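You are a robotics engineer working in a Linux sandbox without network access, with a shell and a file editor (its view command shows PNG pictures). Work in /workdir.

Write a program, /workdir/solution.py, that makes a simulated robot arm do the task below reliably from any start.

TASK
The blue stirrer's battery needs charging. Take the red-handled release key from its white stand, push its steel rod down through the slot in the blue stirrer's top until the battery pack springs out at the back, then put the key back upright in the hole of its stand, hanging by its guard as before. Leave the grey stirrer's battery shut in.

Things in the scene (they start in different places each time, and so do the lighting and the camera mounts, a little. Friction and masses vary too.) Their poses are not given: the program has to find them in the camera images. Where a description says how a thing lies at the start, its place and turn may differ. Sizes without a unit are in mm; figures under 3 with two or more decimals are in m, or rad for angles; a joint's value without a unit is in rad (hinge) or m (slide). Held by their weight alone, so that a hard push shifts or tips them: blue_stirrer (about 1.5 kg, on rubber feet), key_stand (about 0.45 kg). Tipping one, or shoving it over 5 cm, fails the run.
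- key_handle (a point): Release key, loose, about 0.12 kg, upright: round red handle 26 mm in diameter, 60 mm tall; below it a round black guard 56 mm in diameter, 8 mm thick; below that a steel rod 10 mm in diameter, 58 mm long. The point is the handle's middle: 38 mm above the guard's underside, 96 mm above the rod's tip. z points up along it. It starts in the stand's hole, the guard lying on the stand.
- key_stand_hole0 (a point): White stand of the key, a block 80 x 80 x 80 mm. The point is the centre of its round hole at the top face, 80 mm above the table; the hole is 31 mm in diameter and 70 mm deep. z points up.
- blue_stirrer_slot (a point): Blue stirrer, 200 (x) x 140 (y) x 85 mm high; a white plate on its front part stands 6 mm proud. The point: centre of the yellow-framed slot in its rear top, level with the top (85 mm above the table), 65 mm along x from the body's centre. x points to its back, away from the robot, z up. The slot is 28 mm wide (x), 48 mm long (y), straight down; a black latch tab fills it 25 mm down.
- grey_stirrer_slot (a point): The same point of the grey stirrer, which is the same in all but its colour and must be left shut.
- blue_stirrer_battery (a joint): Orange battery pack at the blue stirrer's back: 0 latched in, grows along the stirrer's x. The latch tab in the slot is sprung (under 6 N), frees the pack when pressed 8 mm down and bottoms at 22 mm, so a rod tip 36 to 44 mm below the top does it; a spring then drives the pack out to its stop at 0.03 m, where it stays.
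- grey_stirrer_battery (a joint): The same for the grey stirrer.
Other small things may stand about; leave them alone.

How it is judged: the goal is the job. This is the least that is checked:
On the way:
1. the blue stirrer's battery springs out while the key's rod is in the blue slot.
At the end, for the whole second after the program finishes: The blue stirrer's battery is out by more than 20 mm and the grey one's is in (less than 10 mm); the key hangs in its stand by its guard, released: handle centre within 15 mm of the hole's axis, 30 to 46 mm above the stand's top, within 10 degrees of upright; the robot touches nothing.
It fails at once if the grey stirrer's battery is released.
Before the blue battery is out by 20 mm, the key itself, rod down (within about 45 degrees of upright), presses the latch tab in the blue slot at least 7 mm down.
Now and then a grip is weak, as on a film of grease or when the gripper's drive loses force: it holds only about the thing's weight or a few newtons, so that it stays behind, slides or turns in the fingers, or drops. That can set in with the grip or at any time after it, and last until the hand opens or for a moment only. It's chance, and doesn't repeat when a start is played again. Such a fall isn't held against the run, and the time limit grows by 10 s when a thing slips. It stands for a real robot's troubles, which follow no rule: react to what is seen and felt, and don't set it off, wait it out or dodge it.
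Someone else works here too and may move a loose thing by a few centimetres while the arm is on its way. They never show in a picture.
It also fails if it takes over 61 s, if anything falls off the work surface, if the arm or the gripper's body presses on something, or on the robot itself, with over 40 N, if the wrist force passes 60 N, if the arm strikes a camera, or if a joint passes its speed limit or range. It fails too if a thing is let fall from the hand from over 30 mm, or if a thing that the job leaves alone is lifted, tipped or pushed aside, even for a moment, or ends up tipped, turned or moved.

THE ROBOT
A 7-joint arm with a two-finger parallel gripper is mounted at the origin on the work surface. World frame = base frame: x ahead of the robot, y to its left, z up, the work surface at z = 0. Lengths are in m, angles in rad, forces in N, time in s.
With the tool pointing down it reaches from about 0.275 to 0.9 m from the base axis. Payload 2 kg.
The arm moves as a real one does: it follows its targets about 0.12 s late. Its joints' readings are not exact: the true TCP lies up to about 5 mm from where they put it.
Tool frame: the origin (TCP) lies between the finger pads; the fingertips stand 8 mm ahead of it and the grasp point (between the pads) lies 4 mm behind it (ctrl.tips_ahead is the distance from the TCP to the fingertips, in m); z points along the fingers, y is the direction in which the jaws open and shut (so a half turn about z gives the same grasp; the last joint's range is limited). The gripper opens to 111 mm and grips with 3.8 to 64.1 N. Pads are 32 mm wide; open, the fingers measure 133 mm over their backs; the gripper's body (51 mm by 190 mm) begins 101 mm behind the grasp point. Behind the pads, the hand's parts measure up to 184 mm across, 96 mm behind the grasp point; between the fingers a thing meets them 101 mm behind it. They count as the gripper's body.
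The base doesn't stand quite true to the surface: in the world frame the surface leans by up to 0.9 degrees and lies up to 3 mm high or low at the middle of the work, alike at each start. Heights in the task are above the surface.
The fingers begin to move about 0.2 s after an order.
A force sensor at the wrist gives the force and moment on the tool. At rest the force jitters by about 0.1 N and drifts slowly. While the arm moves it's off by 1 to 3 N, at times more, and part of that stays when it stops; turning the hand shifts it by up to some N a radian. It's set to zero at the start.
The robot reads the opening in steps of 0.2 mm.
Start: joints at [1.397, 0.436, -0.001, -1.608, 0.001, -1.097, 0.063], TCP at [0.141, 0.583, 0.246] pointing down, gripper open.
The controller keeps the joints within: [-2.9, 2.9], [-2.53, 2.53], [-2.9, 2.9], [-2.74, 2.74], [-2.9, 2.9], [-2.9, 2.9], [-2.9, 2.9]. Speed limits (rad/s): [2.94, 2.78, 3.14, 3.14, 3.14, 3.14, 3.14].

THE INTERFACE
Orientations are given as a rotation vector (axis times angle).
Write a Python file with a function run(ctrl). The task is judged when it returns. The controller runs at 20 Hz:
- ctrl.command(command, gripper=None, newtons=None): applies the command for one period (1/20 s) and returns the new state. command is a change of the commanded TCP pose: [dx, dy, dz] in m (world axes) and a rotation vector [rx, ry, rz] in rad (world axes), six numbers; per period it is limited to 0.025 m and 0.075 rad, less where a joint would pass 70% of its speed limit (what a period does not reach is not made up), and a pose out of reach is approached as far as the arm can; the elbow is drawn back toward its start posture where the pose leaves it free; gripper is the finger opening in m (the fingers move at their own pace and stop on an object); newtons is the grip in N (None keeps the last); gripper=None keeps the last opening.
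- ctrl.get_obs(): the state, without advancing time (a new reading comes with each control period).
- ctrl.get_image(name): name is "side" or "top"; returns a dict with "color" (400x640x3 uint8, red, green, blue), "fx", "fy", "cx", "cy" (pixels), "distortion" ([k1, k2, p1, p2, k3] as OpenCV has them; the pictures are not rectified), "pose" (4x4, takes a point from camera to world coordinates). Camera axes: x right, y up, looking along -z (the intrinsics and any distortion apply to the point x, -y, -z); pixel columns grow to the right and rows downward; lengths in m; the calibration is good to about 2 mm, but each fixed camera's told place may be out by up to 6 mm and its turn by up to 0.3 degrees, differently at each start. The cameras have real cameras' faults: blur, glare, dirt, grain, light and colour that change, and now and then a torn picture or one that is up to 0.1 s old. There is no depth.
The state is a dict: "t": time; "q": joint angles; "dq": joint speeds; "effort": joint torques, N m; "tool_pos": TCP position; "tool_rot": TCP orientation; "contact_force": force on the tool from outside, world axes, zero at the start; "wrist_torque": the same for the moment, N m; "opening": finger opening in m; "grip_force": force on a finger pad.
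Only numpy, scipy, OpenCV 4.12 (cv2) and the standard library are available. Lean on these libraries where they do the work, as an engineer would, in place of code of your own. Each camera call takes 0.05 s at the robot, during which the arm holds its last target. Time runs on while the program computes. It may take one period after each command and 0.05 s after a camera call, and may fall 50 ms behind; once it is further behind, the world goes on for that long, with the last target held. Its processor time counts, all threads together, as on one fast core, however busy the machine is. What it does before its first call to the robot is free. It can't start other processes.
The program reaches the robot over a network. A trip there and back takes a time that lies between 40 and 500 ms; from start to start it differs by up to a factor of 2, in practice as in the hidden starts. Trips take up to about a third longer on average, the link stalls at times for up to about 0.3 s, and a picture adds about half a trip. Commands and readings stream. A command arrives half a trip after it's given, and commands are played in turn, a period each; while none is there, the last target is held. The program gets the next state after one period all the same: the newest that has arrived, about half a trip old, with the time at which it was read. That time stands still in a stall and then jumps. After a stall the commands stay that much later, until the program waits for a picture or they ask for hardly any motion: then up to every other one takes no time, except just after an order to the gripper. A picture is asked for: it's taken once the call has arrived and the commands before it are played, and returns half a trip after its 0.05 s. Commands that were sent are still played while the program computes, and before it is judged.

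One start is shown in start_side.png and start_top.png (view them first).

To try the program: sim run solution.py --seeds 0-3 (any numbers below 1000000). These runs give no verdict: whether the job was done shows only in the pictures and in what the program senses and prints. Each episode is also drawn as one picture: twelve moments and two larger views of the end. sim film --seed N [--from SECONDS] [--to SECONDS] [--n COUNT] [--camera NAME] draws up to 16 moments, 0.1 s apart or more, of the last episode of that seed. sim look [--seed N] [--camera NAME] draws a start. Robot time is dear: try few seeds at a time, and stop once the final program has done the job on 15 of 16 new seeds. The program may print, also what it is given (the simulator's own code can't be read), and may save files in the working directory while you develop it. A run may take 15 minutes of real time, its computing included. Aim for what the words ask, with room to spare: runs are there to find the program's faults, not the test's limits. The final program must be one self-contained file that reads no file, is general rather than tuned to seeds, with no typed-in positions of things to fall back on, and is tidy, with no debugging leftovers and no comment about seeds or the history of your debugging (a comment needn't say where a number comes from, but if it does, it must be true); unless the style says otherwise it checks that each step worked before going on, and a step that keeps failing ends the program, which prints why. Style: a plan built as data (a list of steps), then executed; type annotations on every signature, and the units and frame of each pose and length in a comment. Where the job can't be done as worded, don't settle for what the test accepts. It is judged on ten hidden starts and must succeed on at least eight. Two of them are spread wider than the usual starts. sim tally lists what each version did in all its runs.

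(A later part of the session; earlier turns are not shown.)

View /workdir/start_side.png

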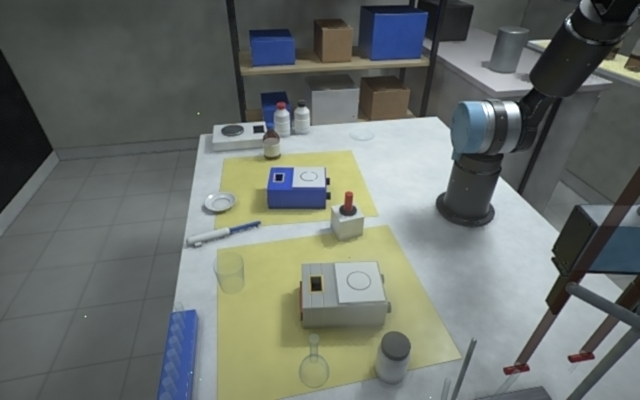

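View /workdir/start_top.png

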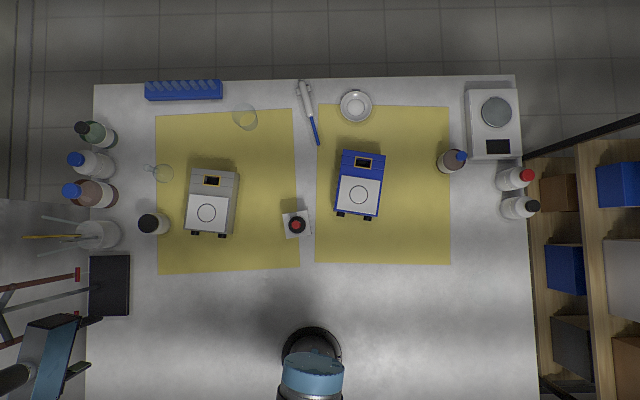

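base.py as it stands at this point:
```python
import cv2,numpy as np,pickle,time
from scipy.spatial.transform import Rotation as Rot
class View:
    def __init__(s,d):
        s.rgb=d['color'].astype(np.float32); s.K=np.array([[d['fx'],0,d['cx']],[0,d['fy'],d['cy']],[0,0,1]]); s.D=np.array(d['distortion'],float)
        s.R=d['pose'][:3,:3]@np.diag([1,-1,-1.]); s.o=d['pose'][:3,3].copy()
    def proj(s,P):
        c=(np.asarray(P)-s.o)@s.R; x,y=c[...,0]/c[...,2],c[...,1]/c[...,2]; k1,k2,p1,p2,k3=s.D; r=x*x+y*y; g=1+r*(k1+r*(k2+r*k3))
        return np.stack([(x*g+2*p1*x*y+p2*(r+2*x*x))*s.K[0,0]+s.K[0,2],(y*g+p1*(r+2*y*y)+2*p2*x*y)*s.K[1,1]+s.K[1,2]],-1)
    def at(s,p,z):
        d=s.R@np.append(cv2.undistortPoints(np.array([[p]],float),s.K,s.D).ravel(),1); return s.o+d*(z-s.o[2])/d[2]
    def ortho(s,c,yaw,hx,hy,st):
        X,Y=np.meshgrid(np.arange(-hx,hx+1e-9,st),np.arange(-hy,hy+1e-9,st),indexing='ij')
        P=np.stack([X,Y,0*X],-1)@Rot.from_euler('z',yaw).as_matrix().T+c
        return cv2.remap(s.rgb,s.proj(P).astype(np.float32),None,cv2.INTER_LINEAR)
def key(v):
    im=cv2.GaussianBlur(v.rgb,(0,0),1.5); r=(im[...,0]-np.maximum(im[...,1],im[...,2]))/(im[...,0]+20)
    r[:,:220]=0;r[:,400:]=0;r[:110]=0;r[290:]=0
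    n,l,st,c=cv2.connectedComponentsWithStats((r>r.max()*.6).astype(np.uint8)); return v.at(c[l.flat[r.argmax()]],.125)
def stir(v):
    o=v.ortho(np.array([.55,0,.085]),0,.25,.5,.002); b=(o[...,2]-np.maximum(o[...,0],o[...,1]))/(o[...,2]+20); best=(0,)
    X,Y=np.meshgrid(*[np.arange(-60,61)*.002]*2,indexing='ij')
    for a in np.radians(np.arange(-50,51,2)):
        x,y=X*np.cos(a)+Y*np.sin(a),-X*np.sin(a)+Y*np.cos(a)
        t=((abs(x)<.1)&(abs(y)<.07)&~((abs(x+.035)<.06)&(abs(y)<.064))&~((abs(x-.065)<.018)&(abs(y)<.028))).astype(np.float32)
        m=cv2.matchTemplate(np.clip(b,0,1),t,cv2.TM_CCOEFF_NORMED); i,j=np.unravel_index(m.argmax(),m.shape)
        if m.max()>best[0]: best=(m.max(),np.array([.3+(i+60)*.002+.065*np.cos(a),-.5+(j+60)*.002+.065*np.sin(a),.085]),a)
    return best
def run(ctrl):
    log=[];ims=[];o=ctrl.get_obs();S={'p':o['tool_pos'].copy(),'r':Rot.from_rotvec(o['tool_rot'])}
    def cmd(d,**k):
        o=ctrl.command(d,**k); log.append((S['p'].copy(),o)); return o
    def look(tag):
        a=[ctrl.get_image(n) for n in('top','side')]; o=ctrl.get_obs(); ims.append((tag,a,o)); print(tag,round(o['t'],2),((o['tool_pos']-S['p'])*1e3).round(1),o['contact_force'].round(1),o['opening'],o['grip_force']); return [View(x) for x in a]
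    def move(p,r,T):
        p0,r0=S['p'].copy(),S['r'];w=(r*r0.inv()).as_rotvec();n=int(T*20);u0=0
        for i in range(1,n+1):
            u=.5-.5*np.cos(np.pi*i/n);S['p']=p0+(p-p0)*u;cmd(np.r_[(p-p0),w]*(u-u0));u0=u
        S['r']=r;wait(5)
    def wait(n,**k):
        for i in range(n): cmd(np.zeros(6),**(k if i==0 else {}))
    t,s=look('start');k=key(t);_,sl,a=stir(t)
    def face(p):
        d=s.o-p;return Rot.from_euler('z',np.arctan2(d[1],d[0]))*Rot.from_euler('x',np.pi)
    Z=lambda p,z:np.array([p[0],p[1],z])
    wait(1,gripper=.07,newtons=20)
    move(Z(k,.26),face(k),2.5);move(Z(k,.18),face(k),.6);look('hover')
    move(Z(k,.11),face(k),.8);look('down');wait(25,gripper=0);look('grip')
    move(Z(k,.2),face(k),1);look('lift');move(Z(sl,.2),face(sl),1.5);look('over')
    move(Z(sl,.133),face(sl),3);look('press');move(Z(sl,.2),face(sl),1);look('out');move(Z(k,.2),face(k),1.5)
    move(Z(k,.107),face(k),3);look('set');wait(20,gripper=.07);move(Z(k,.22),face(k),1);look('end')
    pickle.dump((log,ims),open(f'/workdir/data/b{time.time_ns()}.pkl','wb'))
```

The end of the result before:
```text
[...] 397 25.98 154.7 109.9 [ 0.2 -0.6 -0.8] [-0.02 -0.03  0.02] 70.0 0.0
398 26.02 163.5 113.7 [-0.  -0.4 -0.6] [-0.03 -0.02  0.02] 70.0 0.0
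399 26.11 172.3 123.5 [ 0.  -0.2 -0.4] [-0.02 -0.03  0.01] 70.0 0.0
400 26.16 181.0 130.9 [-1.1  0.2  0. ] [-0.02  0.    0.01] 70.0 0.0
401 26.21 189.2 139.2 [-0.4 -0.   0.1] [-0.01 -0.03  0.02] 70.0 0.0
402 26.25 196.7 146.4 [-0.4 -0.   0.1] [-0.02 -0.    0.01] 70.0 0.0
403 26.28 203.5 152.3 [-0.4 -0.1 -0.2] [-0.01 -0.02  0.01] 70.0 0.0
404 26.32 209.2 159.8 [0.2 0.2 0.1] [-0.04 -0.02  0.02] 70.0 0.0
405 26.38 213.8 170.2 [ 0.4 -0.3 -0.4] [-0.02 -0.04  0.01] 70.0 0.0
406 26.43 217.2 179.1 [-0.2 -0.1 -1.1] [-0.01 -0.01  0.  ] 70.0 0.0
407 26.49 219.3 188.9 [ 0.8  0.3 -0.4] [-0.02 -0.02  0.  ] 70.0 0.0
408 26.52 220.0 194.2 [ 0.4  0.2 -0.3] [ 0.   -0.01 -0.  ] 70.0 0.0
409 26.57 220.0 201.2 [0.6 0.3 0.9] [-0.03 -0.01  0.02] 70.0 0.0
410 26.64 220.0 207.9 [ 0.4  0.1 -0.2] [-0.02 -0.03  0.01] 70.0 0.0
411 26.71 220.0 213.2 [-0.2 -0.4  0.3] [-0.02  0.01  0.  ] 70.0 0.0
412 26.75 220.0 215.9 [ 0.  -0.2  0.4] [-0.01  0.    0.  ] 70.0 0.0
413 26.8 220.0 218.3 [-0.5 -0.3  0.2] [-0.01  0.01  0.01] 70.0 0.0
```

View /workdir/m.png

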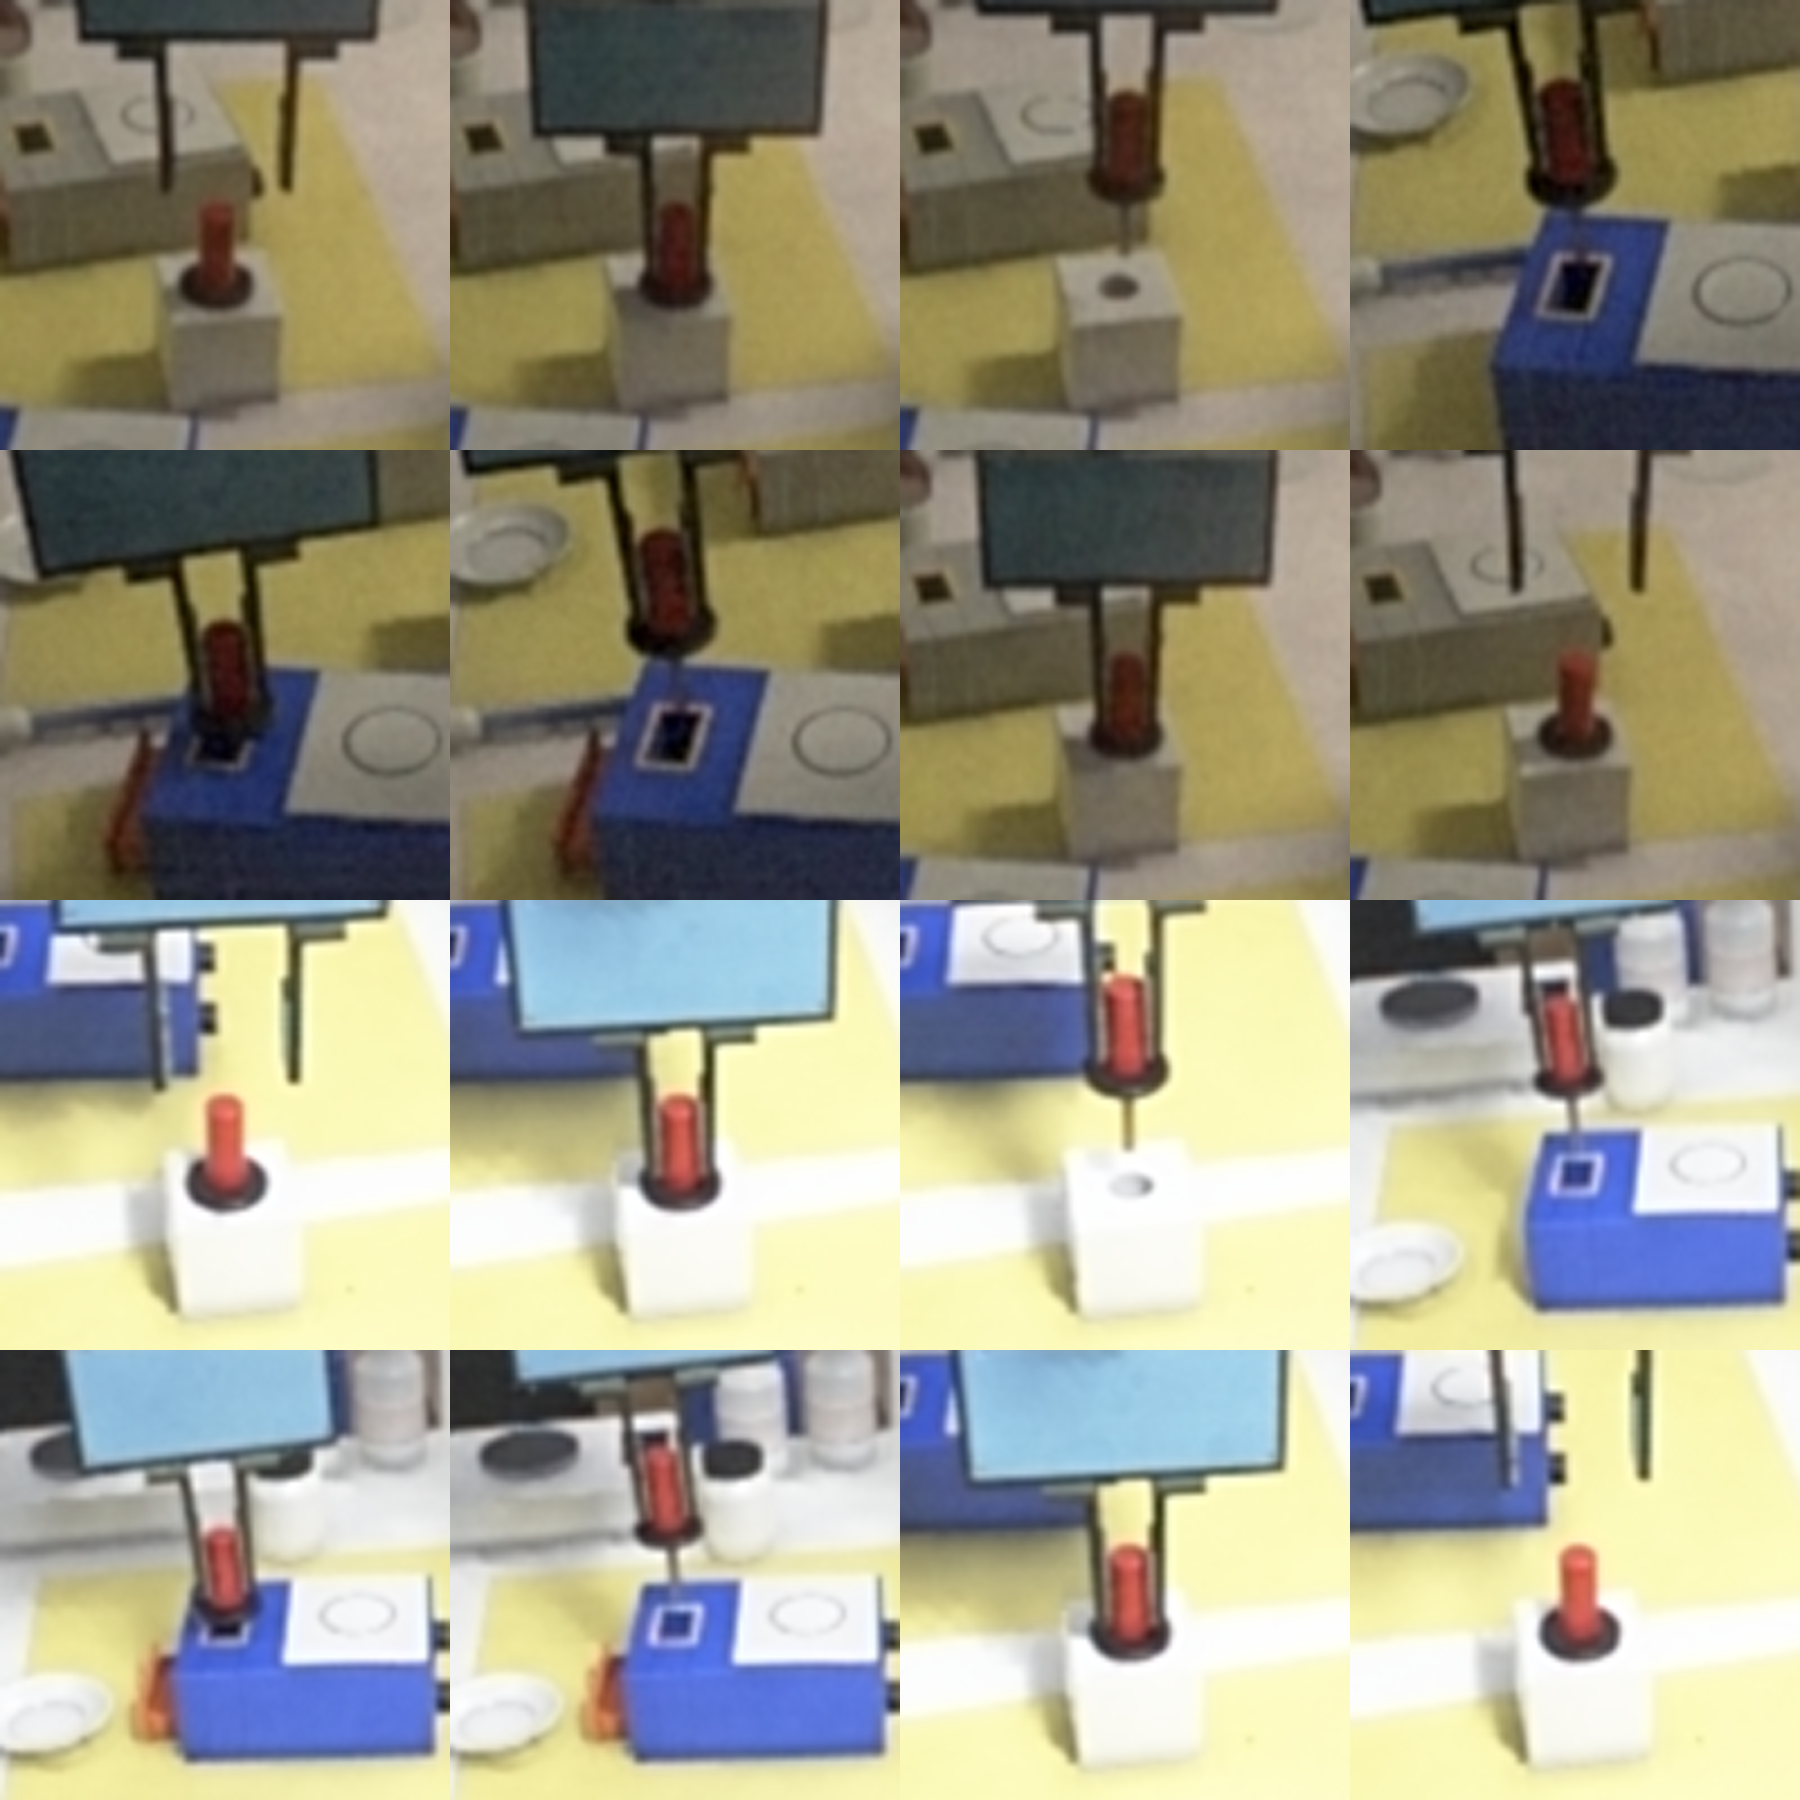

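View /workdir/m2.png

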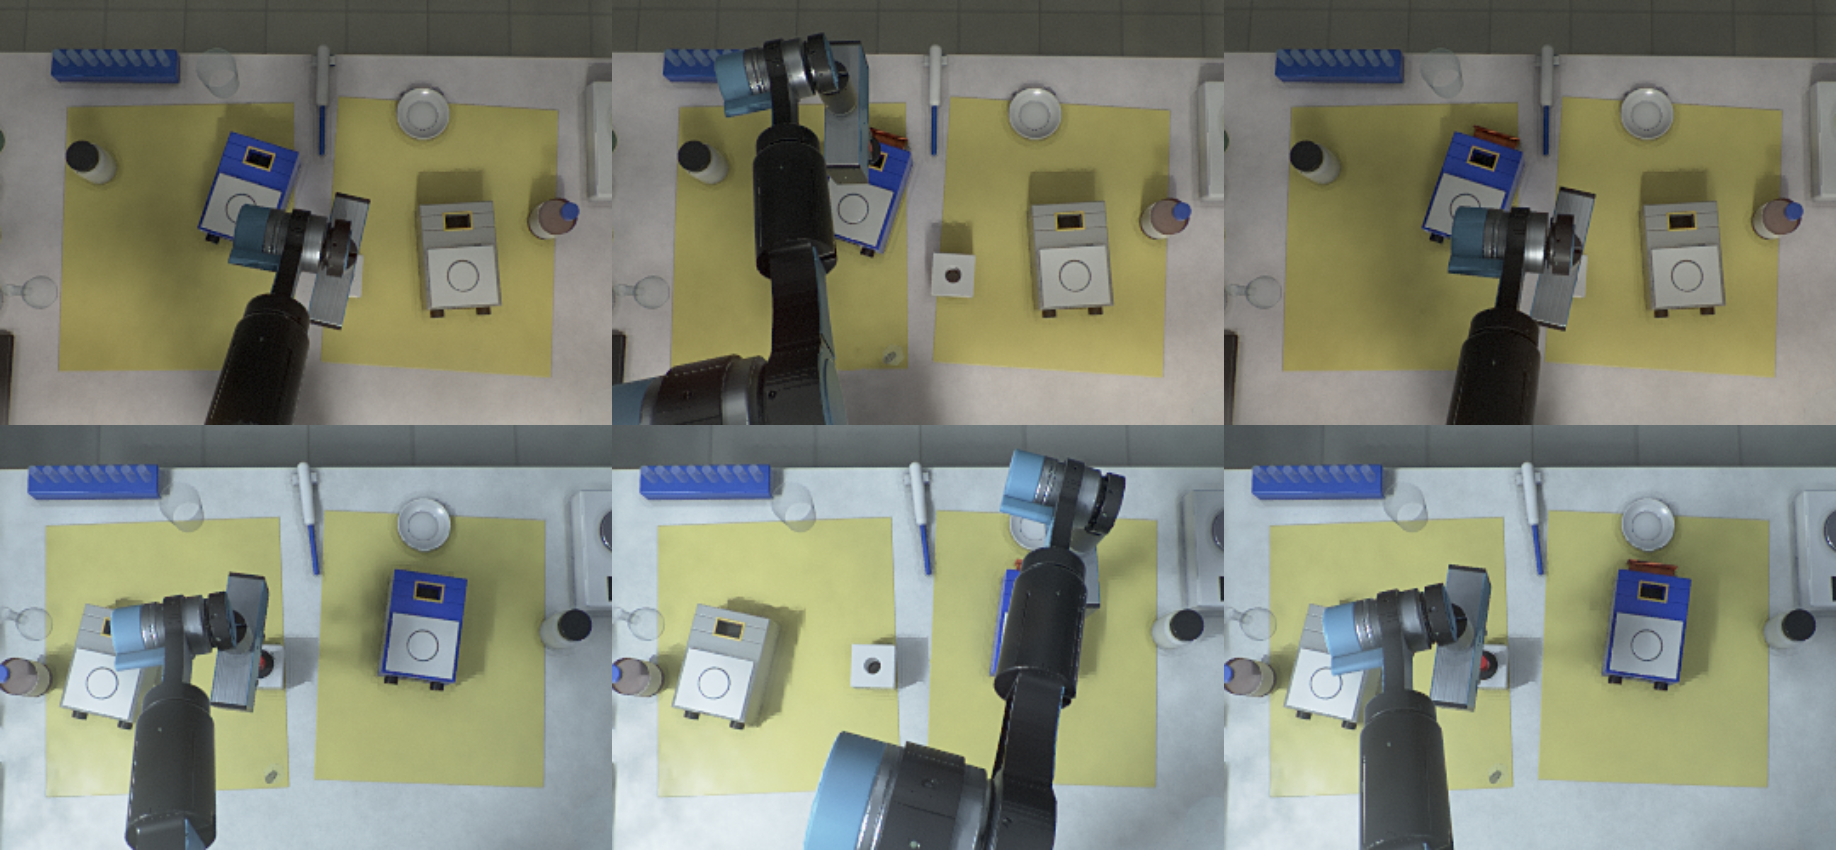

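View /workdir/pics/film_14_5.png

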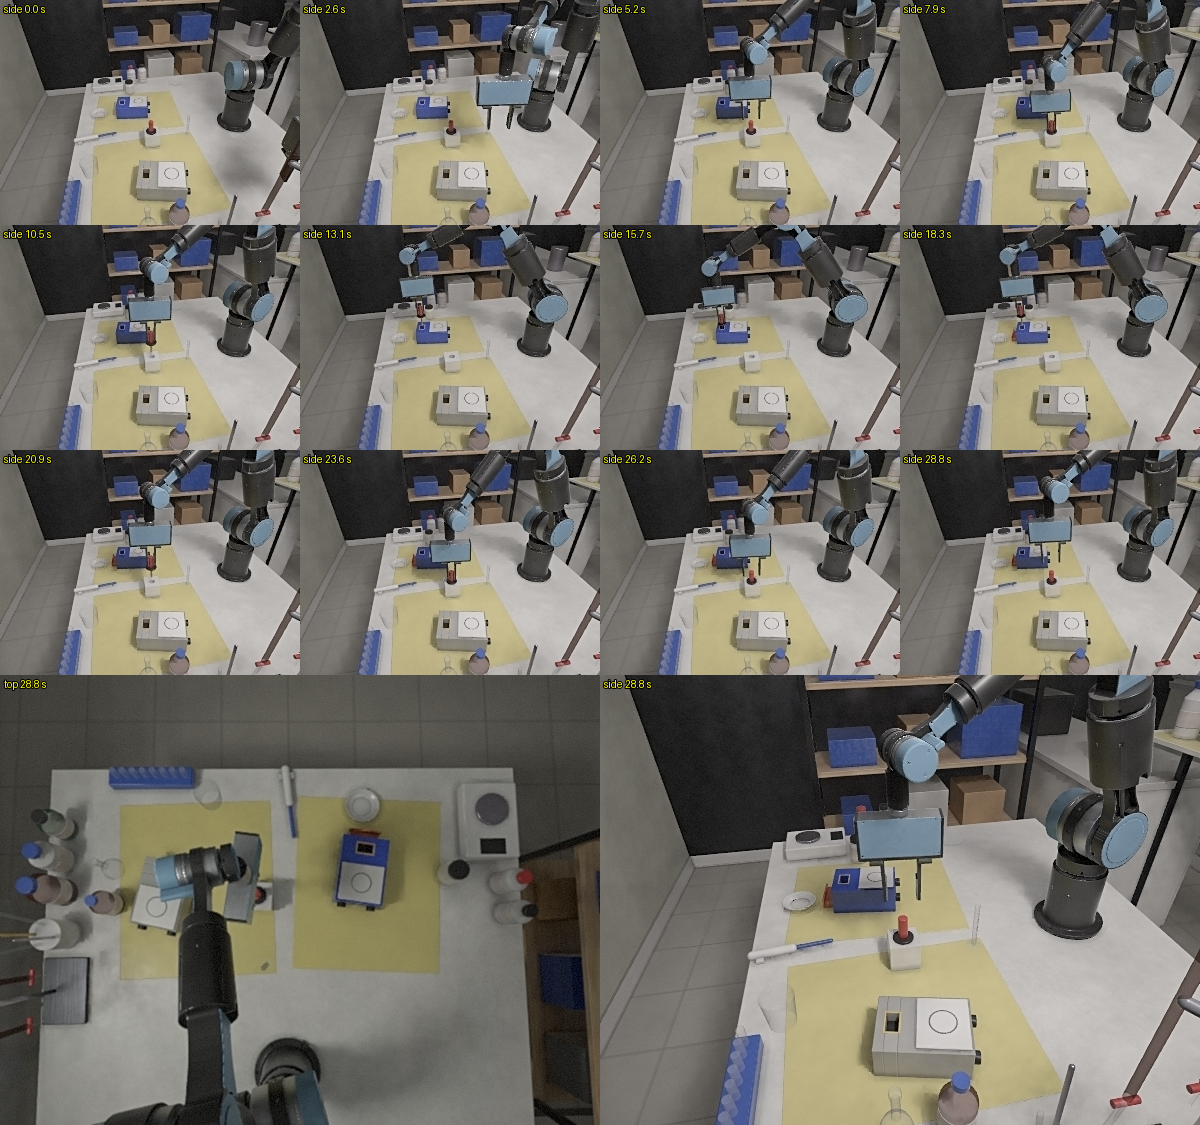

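```bash
cd /workdir; python3 - <<'E'
s=open('base.py').read()
i=s.index("    wait(1,gripper=.07")
s=s[:i]+'''    p0,r0=S['p'].copy(),S['r']
    wait(1,gripper=.07,newtons=14)
    move(Z(k,.24),face(k),2);move(Z(k,.11),face(k),1);wait(12,gripper=0)
    move(Z(k,.205),face(k),.8);m=k+(sl-k)*(.3 if sl[1]>0 else .75);move(Z(m,.205),face(sl),.8);wait(10,gripper=.03)
    move(Z(m,.28),face(sl),.5);move(p0,r0,1.8);look('a');look('b');look('c')
    P=np.array([.5,0,.3])
    def go(r,T):
        move(P,r,T);wait(6);o=ctrl.get_obs();print(o['q'].round(2),(o['tool_pos']-P).round(3));S['p']=o['tool_pos'].copy();S['r']=Rot.from_rotvec(o['tool_rot'])
    E=lambda a,t,w:Rot.from_euler('ZYZX',[a,-t,w,180],degrees=True)
    go(E(80,0,0),2);go(E(80,70,0),2);look('t');go(E(0,0,0),2.5);go(E(20,30,-20),1.2);go(E(-100,0,0),2.7);go(E(80,70,180),2)
    pickle.dump((log,ims),open(f'/workdir/data/d{time.time_ns()}.pkl','wb'))
'''
open('drop.py','w').write(s)
E
sim run drop.py --seeds 0-1
cat > fk.py <<'E'
from base import *
import glob
from scipy.optimize import least_squares
O=[o for f in glob.glob('data/[bd]*.pkl') for _,o in pickle.load(open(f,'rb'))[0][::6]]
Q=np.array([o['q'] for o in O]);P=np.array([o['tool_pos'] for o in O]);R=Rot.from_rotvec([o['tool_rot'] for o in O])
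import itertools
best=[]
for sg in itertools.product([1,-1],repeat=6):
    r=Rot.identity(len(Q));Rs=[]
    for i,(ax,s) in enumerate(zip('zyzyzyz',(1,)+sg)): r=r*Rot.from_euler(ax,s*Q[:,i:i+1]);Rs.append(r.as_matrix())
    e=r.inv()*R;best.append(((e*e.mean().inv()).magnitude().max(),sg,e.mean().as_rotvec(),Rs))
best.sort(key=lambda b:b[0]);print([b[:3] for b in best[:2]]);Rs=best[0][3]
A=np.stack([np.tile([0,0,1.],(len(Q),1))]+[Rs[i][:,:,j] for i,j in[(1,2),(3,2),(5,2),(1,1),(3,1),(5,1),(2,0),(3,0),(5,0)]],-1).reshape(-1,10)
x=np.linalg.lstsq(A,P.ravel(),rcond=None)[0];print(x.round(4),abs(A@x-P.ravel()).max())
rows=[]
for f in sorted(glob.glob('data/d*.pkl')):
    ims=pickle.load(open(f,'rb'))[1]
    rows.append(np.hstack([cv2.resize(ims[i][1][c]['color'][110:340,180:440],None,fx=2.4,fy=2.4,interpolation=cv2.INTER_CUBIC) for i,c in[(0,0),(2,0),(2,1)]]))
cv2.imwrite('m.png',np.vstack(rows)[...,::-1])
E
python3 fk.py
```

View /workdir/m.png

```text
seed 0: stopped at 12.89 s: the program stopped with an error, or used up its computing time (12.89 s, 0.1 s of it while the program computed)
  peaks (forces smoothed over 0.04 s; joint_speed as a share of its limit): {'wrist_N': 2.18, 'joint_speed': 0.37}
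  printed:
    Traceback (most recent call last):
      File "/workdir/drop.py", line 55, in run
        go(E(80,0,0),2);go(E(80,70,0),2);look('t');go(E(0,0,0),2.5);go(E(20,30,-20),1.2);go(E(-100,0,0),2.7);go(E(80,70,180),2)
           ~^^^^^^^^
      File "/workdir/drop.py", line 54, in <lambda>
        E=lambda a,t,w:Rot.from_euler('ZYZX',[a,-t,w,180],degrees=True)
                       ~~~~~~~~~~~~~~^^^^^^^^^^^^^^^^^^^^^^^^^^^^^^^^^^
      File "scipy/spatial/transform/_rotation.pyx", line 1413, in scipy.spatial.transform._rotation.Rotation.from_euler
    ValueError: Expected axis specification to be a non-empty string of upto 3 characters, got ZYZX
    start 0.68 [0. 0. 0.] [-0.  -0.2  0.1] 0.111241 0.0
    a 11.21 [ 2.7 -2.4  0.2] [-0.2  0.2 -0.2] 0.030049000000000003 0.0
    b 11.97 [ 2.5 -2.4  0.2] [-0.1 -0.1 -0.3] 0.030049000000000003 0.0
    c 12.78 [ 2.5 -2.4  0.2] [-0.2  0.1 -0.1] 0.030049000000000003 0.0
seed 1: stopped at 12.77 s: the program stopped with an error, or used up its computing time (12.77 s, 0.11 s of it while the program computed)
  peaks (forces smoothed over 0.04 s; joint_speed as a share of its limit): {'wrist_N': 2.93, 'joint_speed': 0.44}
  printed:
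    Traceback (most recent call last):
      File "/workdir/drop.py", line 55, in run
        go(E(80,0,0),2);go(E(80,70,0),2);look('t');go(E(0,0,0),2.5);go(E(20,30,-20),1.2);go(E(-100,0,0),2.7);go(E(80,70,180),2)
           ~^^^^^^^^
      File "/workdir/drop.py", line 54, in <lambda>
        E=lambda a,t,w:Rot.from_euler('ZYZX',[a,-t,w,180],degrees=True)
                       ~~~~~~~~~~~~~~^^^^^^^^^^^^^^^^^^^^^^^^^^^^^^^^^^
      File "scipy/spatial/transform/_rotation.pyx", line 1413, in scipy.spatial.transform._rotation.Rotation.from_euler
    ValueError: Expected axis specification to be a non-empty string of upto 3 characters, got ZYZX
    start 0.59 [0. 0. 0.] [-0.1 -0.  -0. ] 0.111241 0.0
    a 11.09 [  75.1 -111.9    5.5] [ 0.3  0.  -0.1] 0.030049000000000003 0.0
    b 11.87 [  74.5 -111.6    5.5] [ 0.4  0.  -0.2] 0.030049000000000003 0.0
    c 12.66 [  74.5 -111.6    5.5] [ 0.2 -0.1 -0.1] 0.030049000000000003 0.0
seed 0 drawn, picture: /workdir/pics/film_16_0.png
seed 1 drawn, picture: /workdir/pics/film_16_1.png
2 run
[(np.float64(1.854062357243831e-15), (1, 1, -1, 1, -1, 1), array([-5.79665433e-18, -1.04636055e-15,  3.14159265e+00])), (np.float64(0.01143677147991021), (-1, 1, 1, 1, 1, 1), array([-7.40637052e-04, -8.79088357e-04,  3.14159244e+00]))]
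[ 0.3076  0.5282  0.4222  0.3473  0.09   -0.078  -0.05   -0.      0.
 -0.    ] 5.551115123125783e-16
Traceback (most recent call last):
  File "/workdir/fk.py", line 19, in <module>
    cv2.imwrite('m.png',np.vstack(rows)[...,::-1])
                        ~~~~~~~~~^^^^^^
ValueError: need at least one array to concatenate
```

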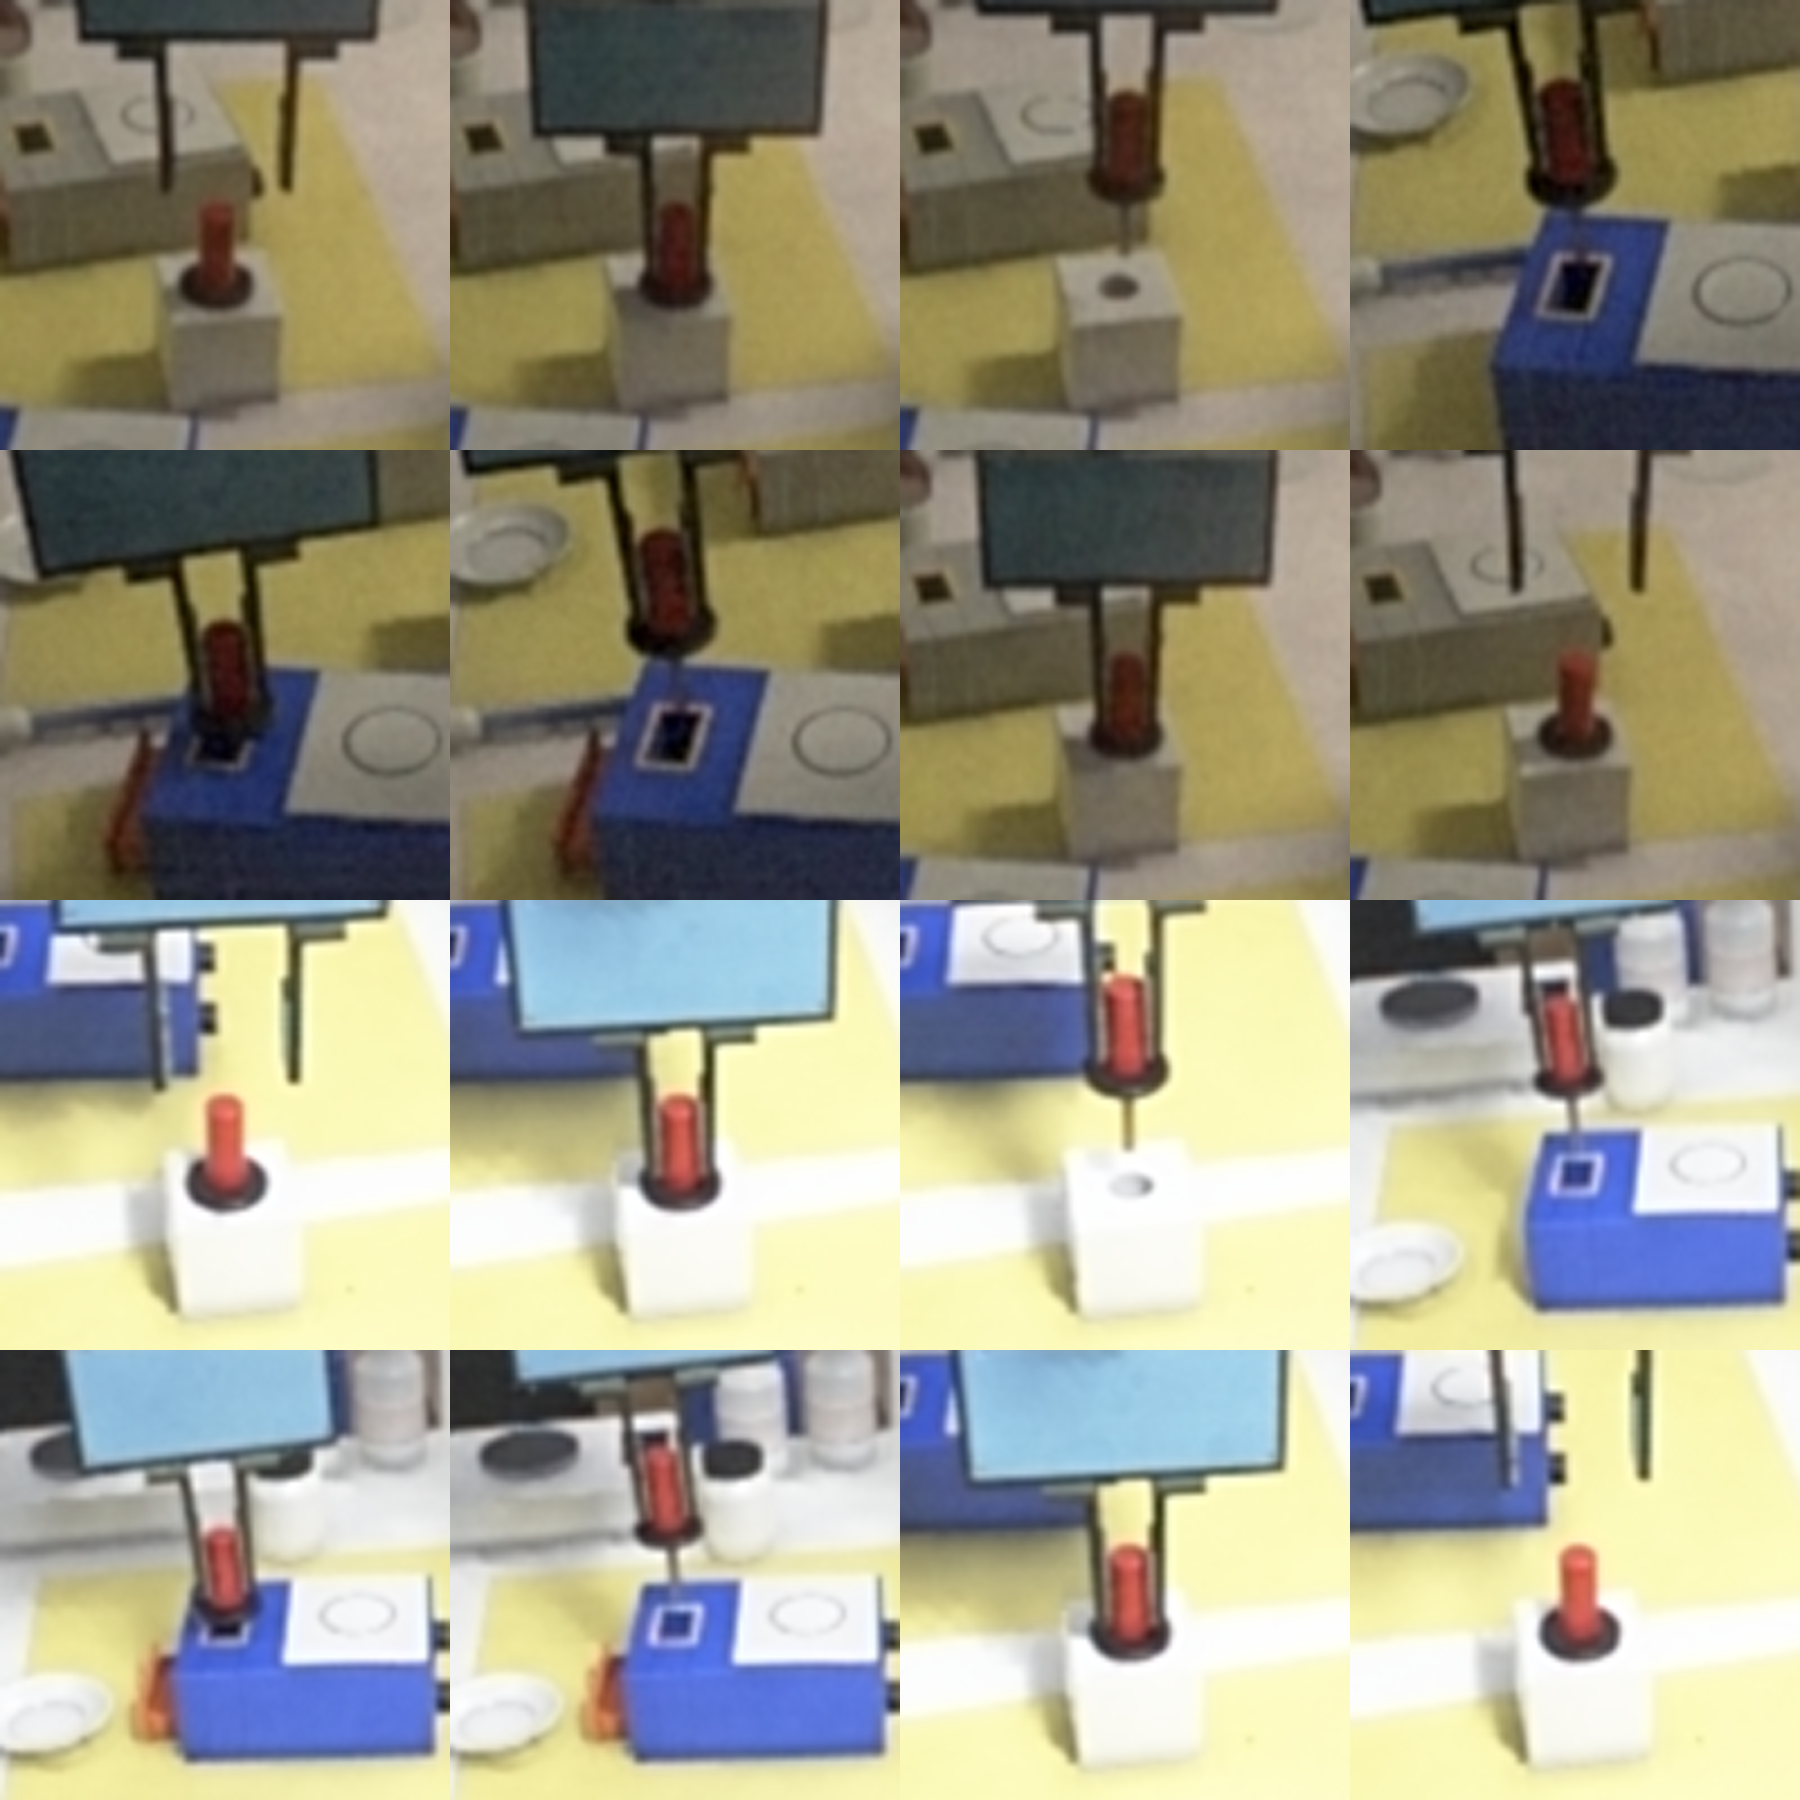

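```bash
cd /workdir; sed -i "s/Rot.from_euler('ZYZX',\[a,-t,w,180\],degrees=True)/Rot.from_euler('ZYZ',[a,-t,w],degrees=True)*Rot.from_euler('x',np.pi)/; s/move(p0,r0,1.8)/move(p0,r0,3)/" drop.py; sim run drop.py --seeds 0-1; python3 fk.py
```

View /workdir/m.png

```text
seed 0: ran (32.28 s, 0.11 s of it while the program computed)
  peaks (forces smoothed over 0.04 s; joint_speed as a share of its limit): {'wrist_N': 2.71, 'joint_speed': 0.63}
  printed:
    start 0.68 [0. 0. 0.] [-0.  -0.2  0.1] 0.111241 0.0
    a 12.36 [ 0.3 -0.1  0.1] [ 0.2 -0.  -0.4] 0.030049000000000003 0.0
    b 13.15 [ 0.1 -0.   0. ] [ 0.4  0.1 -0.1] 0.030049000000000003 0.0
    c 13.98 [ 0.1 -0.   0. ] [0.1 0.1 0. ] 0.030049000000000003 0.0
    [ 0.33  0.27 -0.28 -1.74  0.08 -1.14 -1.37] [-0.007  0.012 -0.001]
    [-0.66  0.56  0.08 -1.82  1.   -1.57 -2.44] [ 0.    -0.001  0.   ]
    t 19.92 [-0.2 -0.9 -0.2] [ 0.1 -0.1  0.8] 0.030049000000000003 0.0
    [ 0.07  0.22  0.01 -1.79 -0.   -1.14  0.08] [-0.001 -0.001 -0.   ]
    [ 0.04 -0.   -0.11 -2.12  0.38 -0.58 -0.34] [-0.  0. -0.]
    [ 0.17  0.24 -0.11 -1.76  0.03 -1.14  1.79] [ 0.001 -0.001  0.   ]
    [-0.68  0.55  0.11 -1.82  1.   -1.55  0.71] [ 0.  0. -0.]
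seed 1: ran (31.95 s, 0.11 s of it while the program computed)
  peaks (forces smoothed over 0.04 s; joint_speed as a share of its limit): {'wrist_N': 2.93, 'joint_speed': 0.65}
  printed:
    start 0.59 [0. 0. 0.] [-0.1 -0.  -0. ] 0.111241 0.0
    a 12.26 [ 0.4 -0.1  0.1] [0.2 0.1 0.1] 0.030049000000000003 0.0
    b 13.07 [ 0.4 -0.1  0. ] [ 0.2 -0.2  0.2] 0.030049000000000003 0.0
    c 13.81 [0. 0. 0.] [ 0.2 -0.   0.1] 0.030049000000000003 0.0
    [ 0.3   0.26 -0.25 -1.75  0.07 -1.14 -1.36] [-0.007  0.013 -0.001]
    [-0.66  0.56  0.09 -1.82  1.   -1.56 -2.43] [ 0.    -0.001  0.   ]
    t 19.72 [-0.2 -1.  -0.4] [ 0.2 -0.2 -0.5] 0.030049000000000003 0.0
    [ 0.06  0.22  0.01 -1.79 -0.   -1.14  0.08] [-0.001 -0.001  0.   ]
    [ 0.04 -0.   -0.11 -2.12  0.38 -0.58 -0.35] [ 0.  0. -0.]
    [ 0.17  0.24 -0.11 -1.76  0.03 -1.14  1.79] [-0.    -0.001 -0.001]
    [-0.68  0.55  0.12 -1.83  1.   -1.55  0.71] [0.    0.001 0.001]
seed 0 drawn, picture: /workdir/pics/film_18_0.png
seed 1 drawn, picture: /workdir/pics/film_18_1.png
2 run
[(np.float64(1.849753067976007e-15), (1, 1, -1, 1, -1, 1), array([-1.40272117e-17, -1.04636055e-15,  3.14159265e+00])), (np.float64(0.6497829417221582), (1, -1, -1, 1, -1, 1), array([-0.03774012,  0.02937887, -3.0193982 ]))]
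[ 0.3076  0.5282  0.4222  0.3472  0.09   -0.078  -0.05    0.     -0.
 -0.    ] 1.1102230246251565e-15
```

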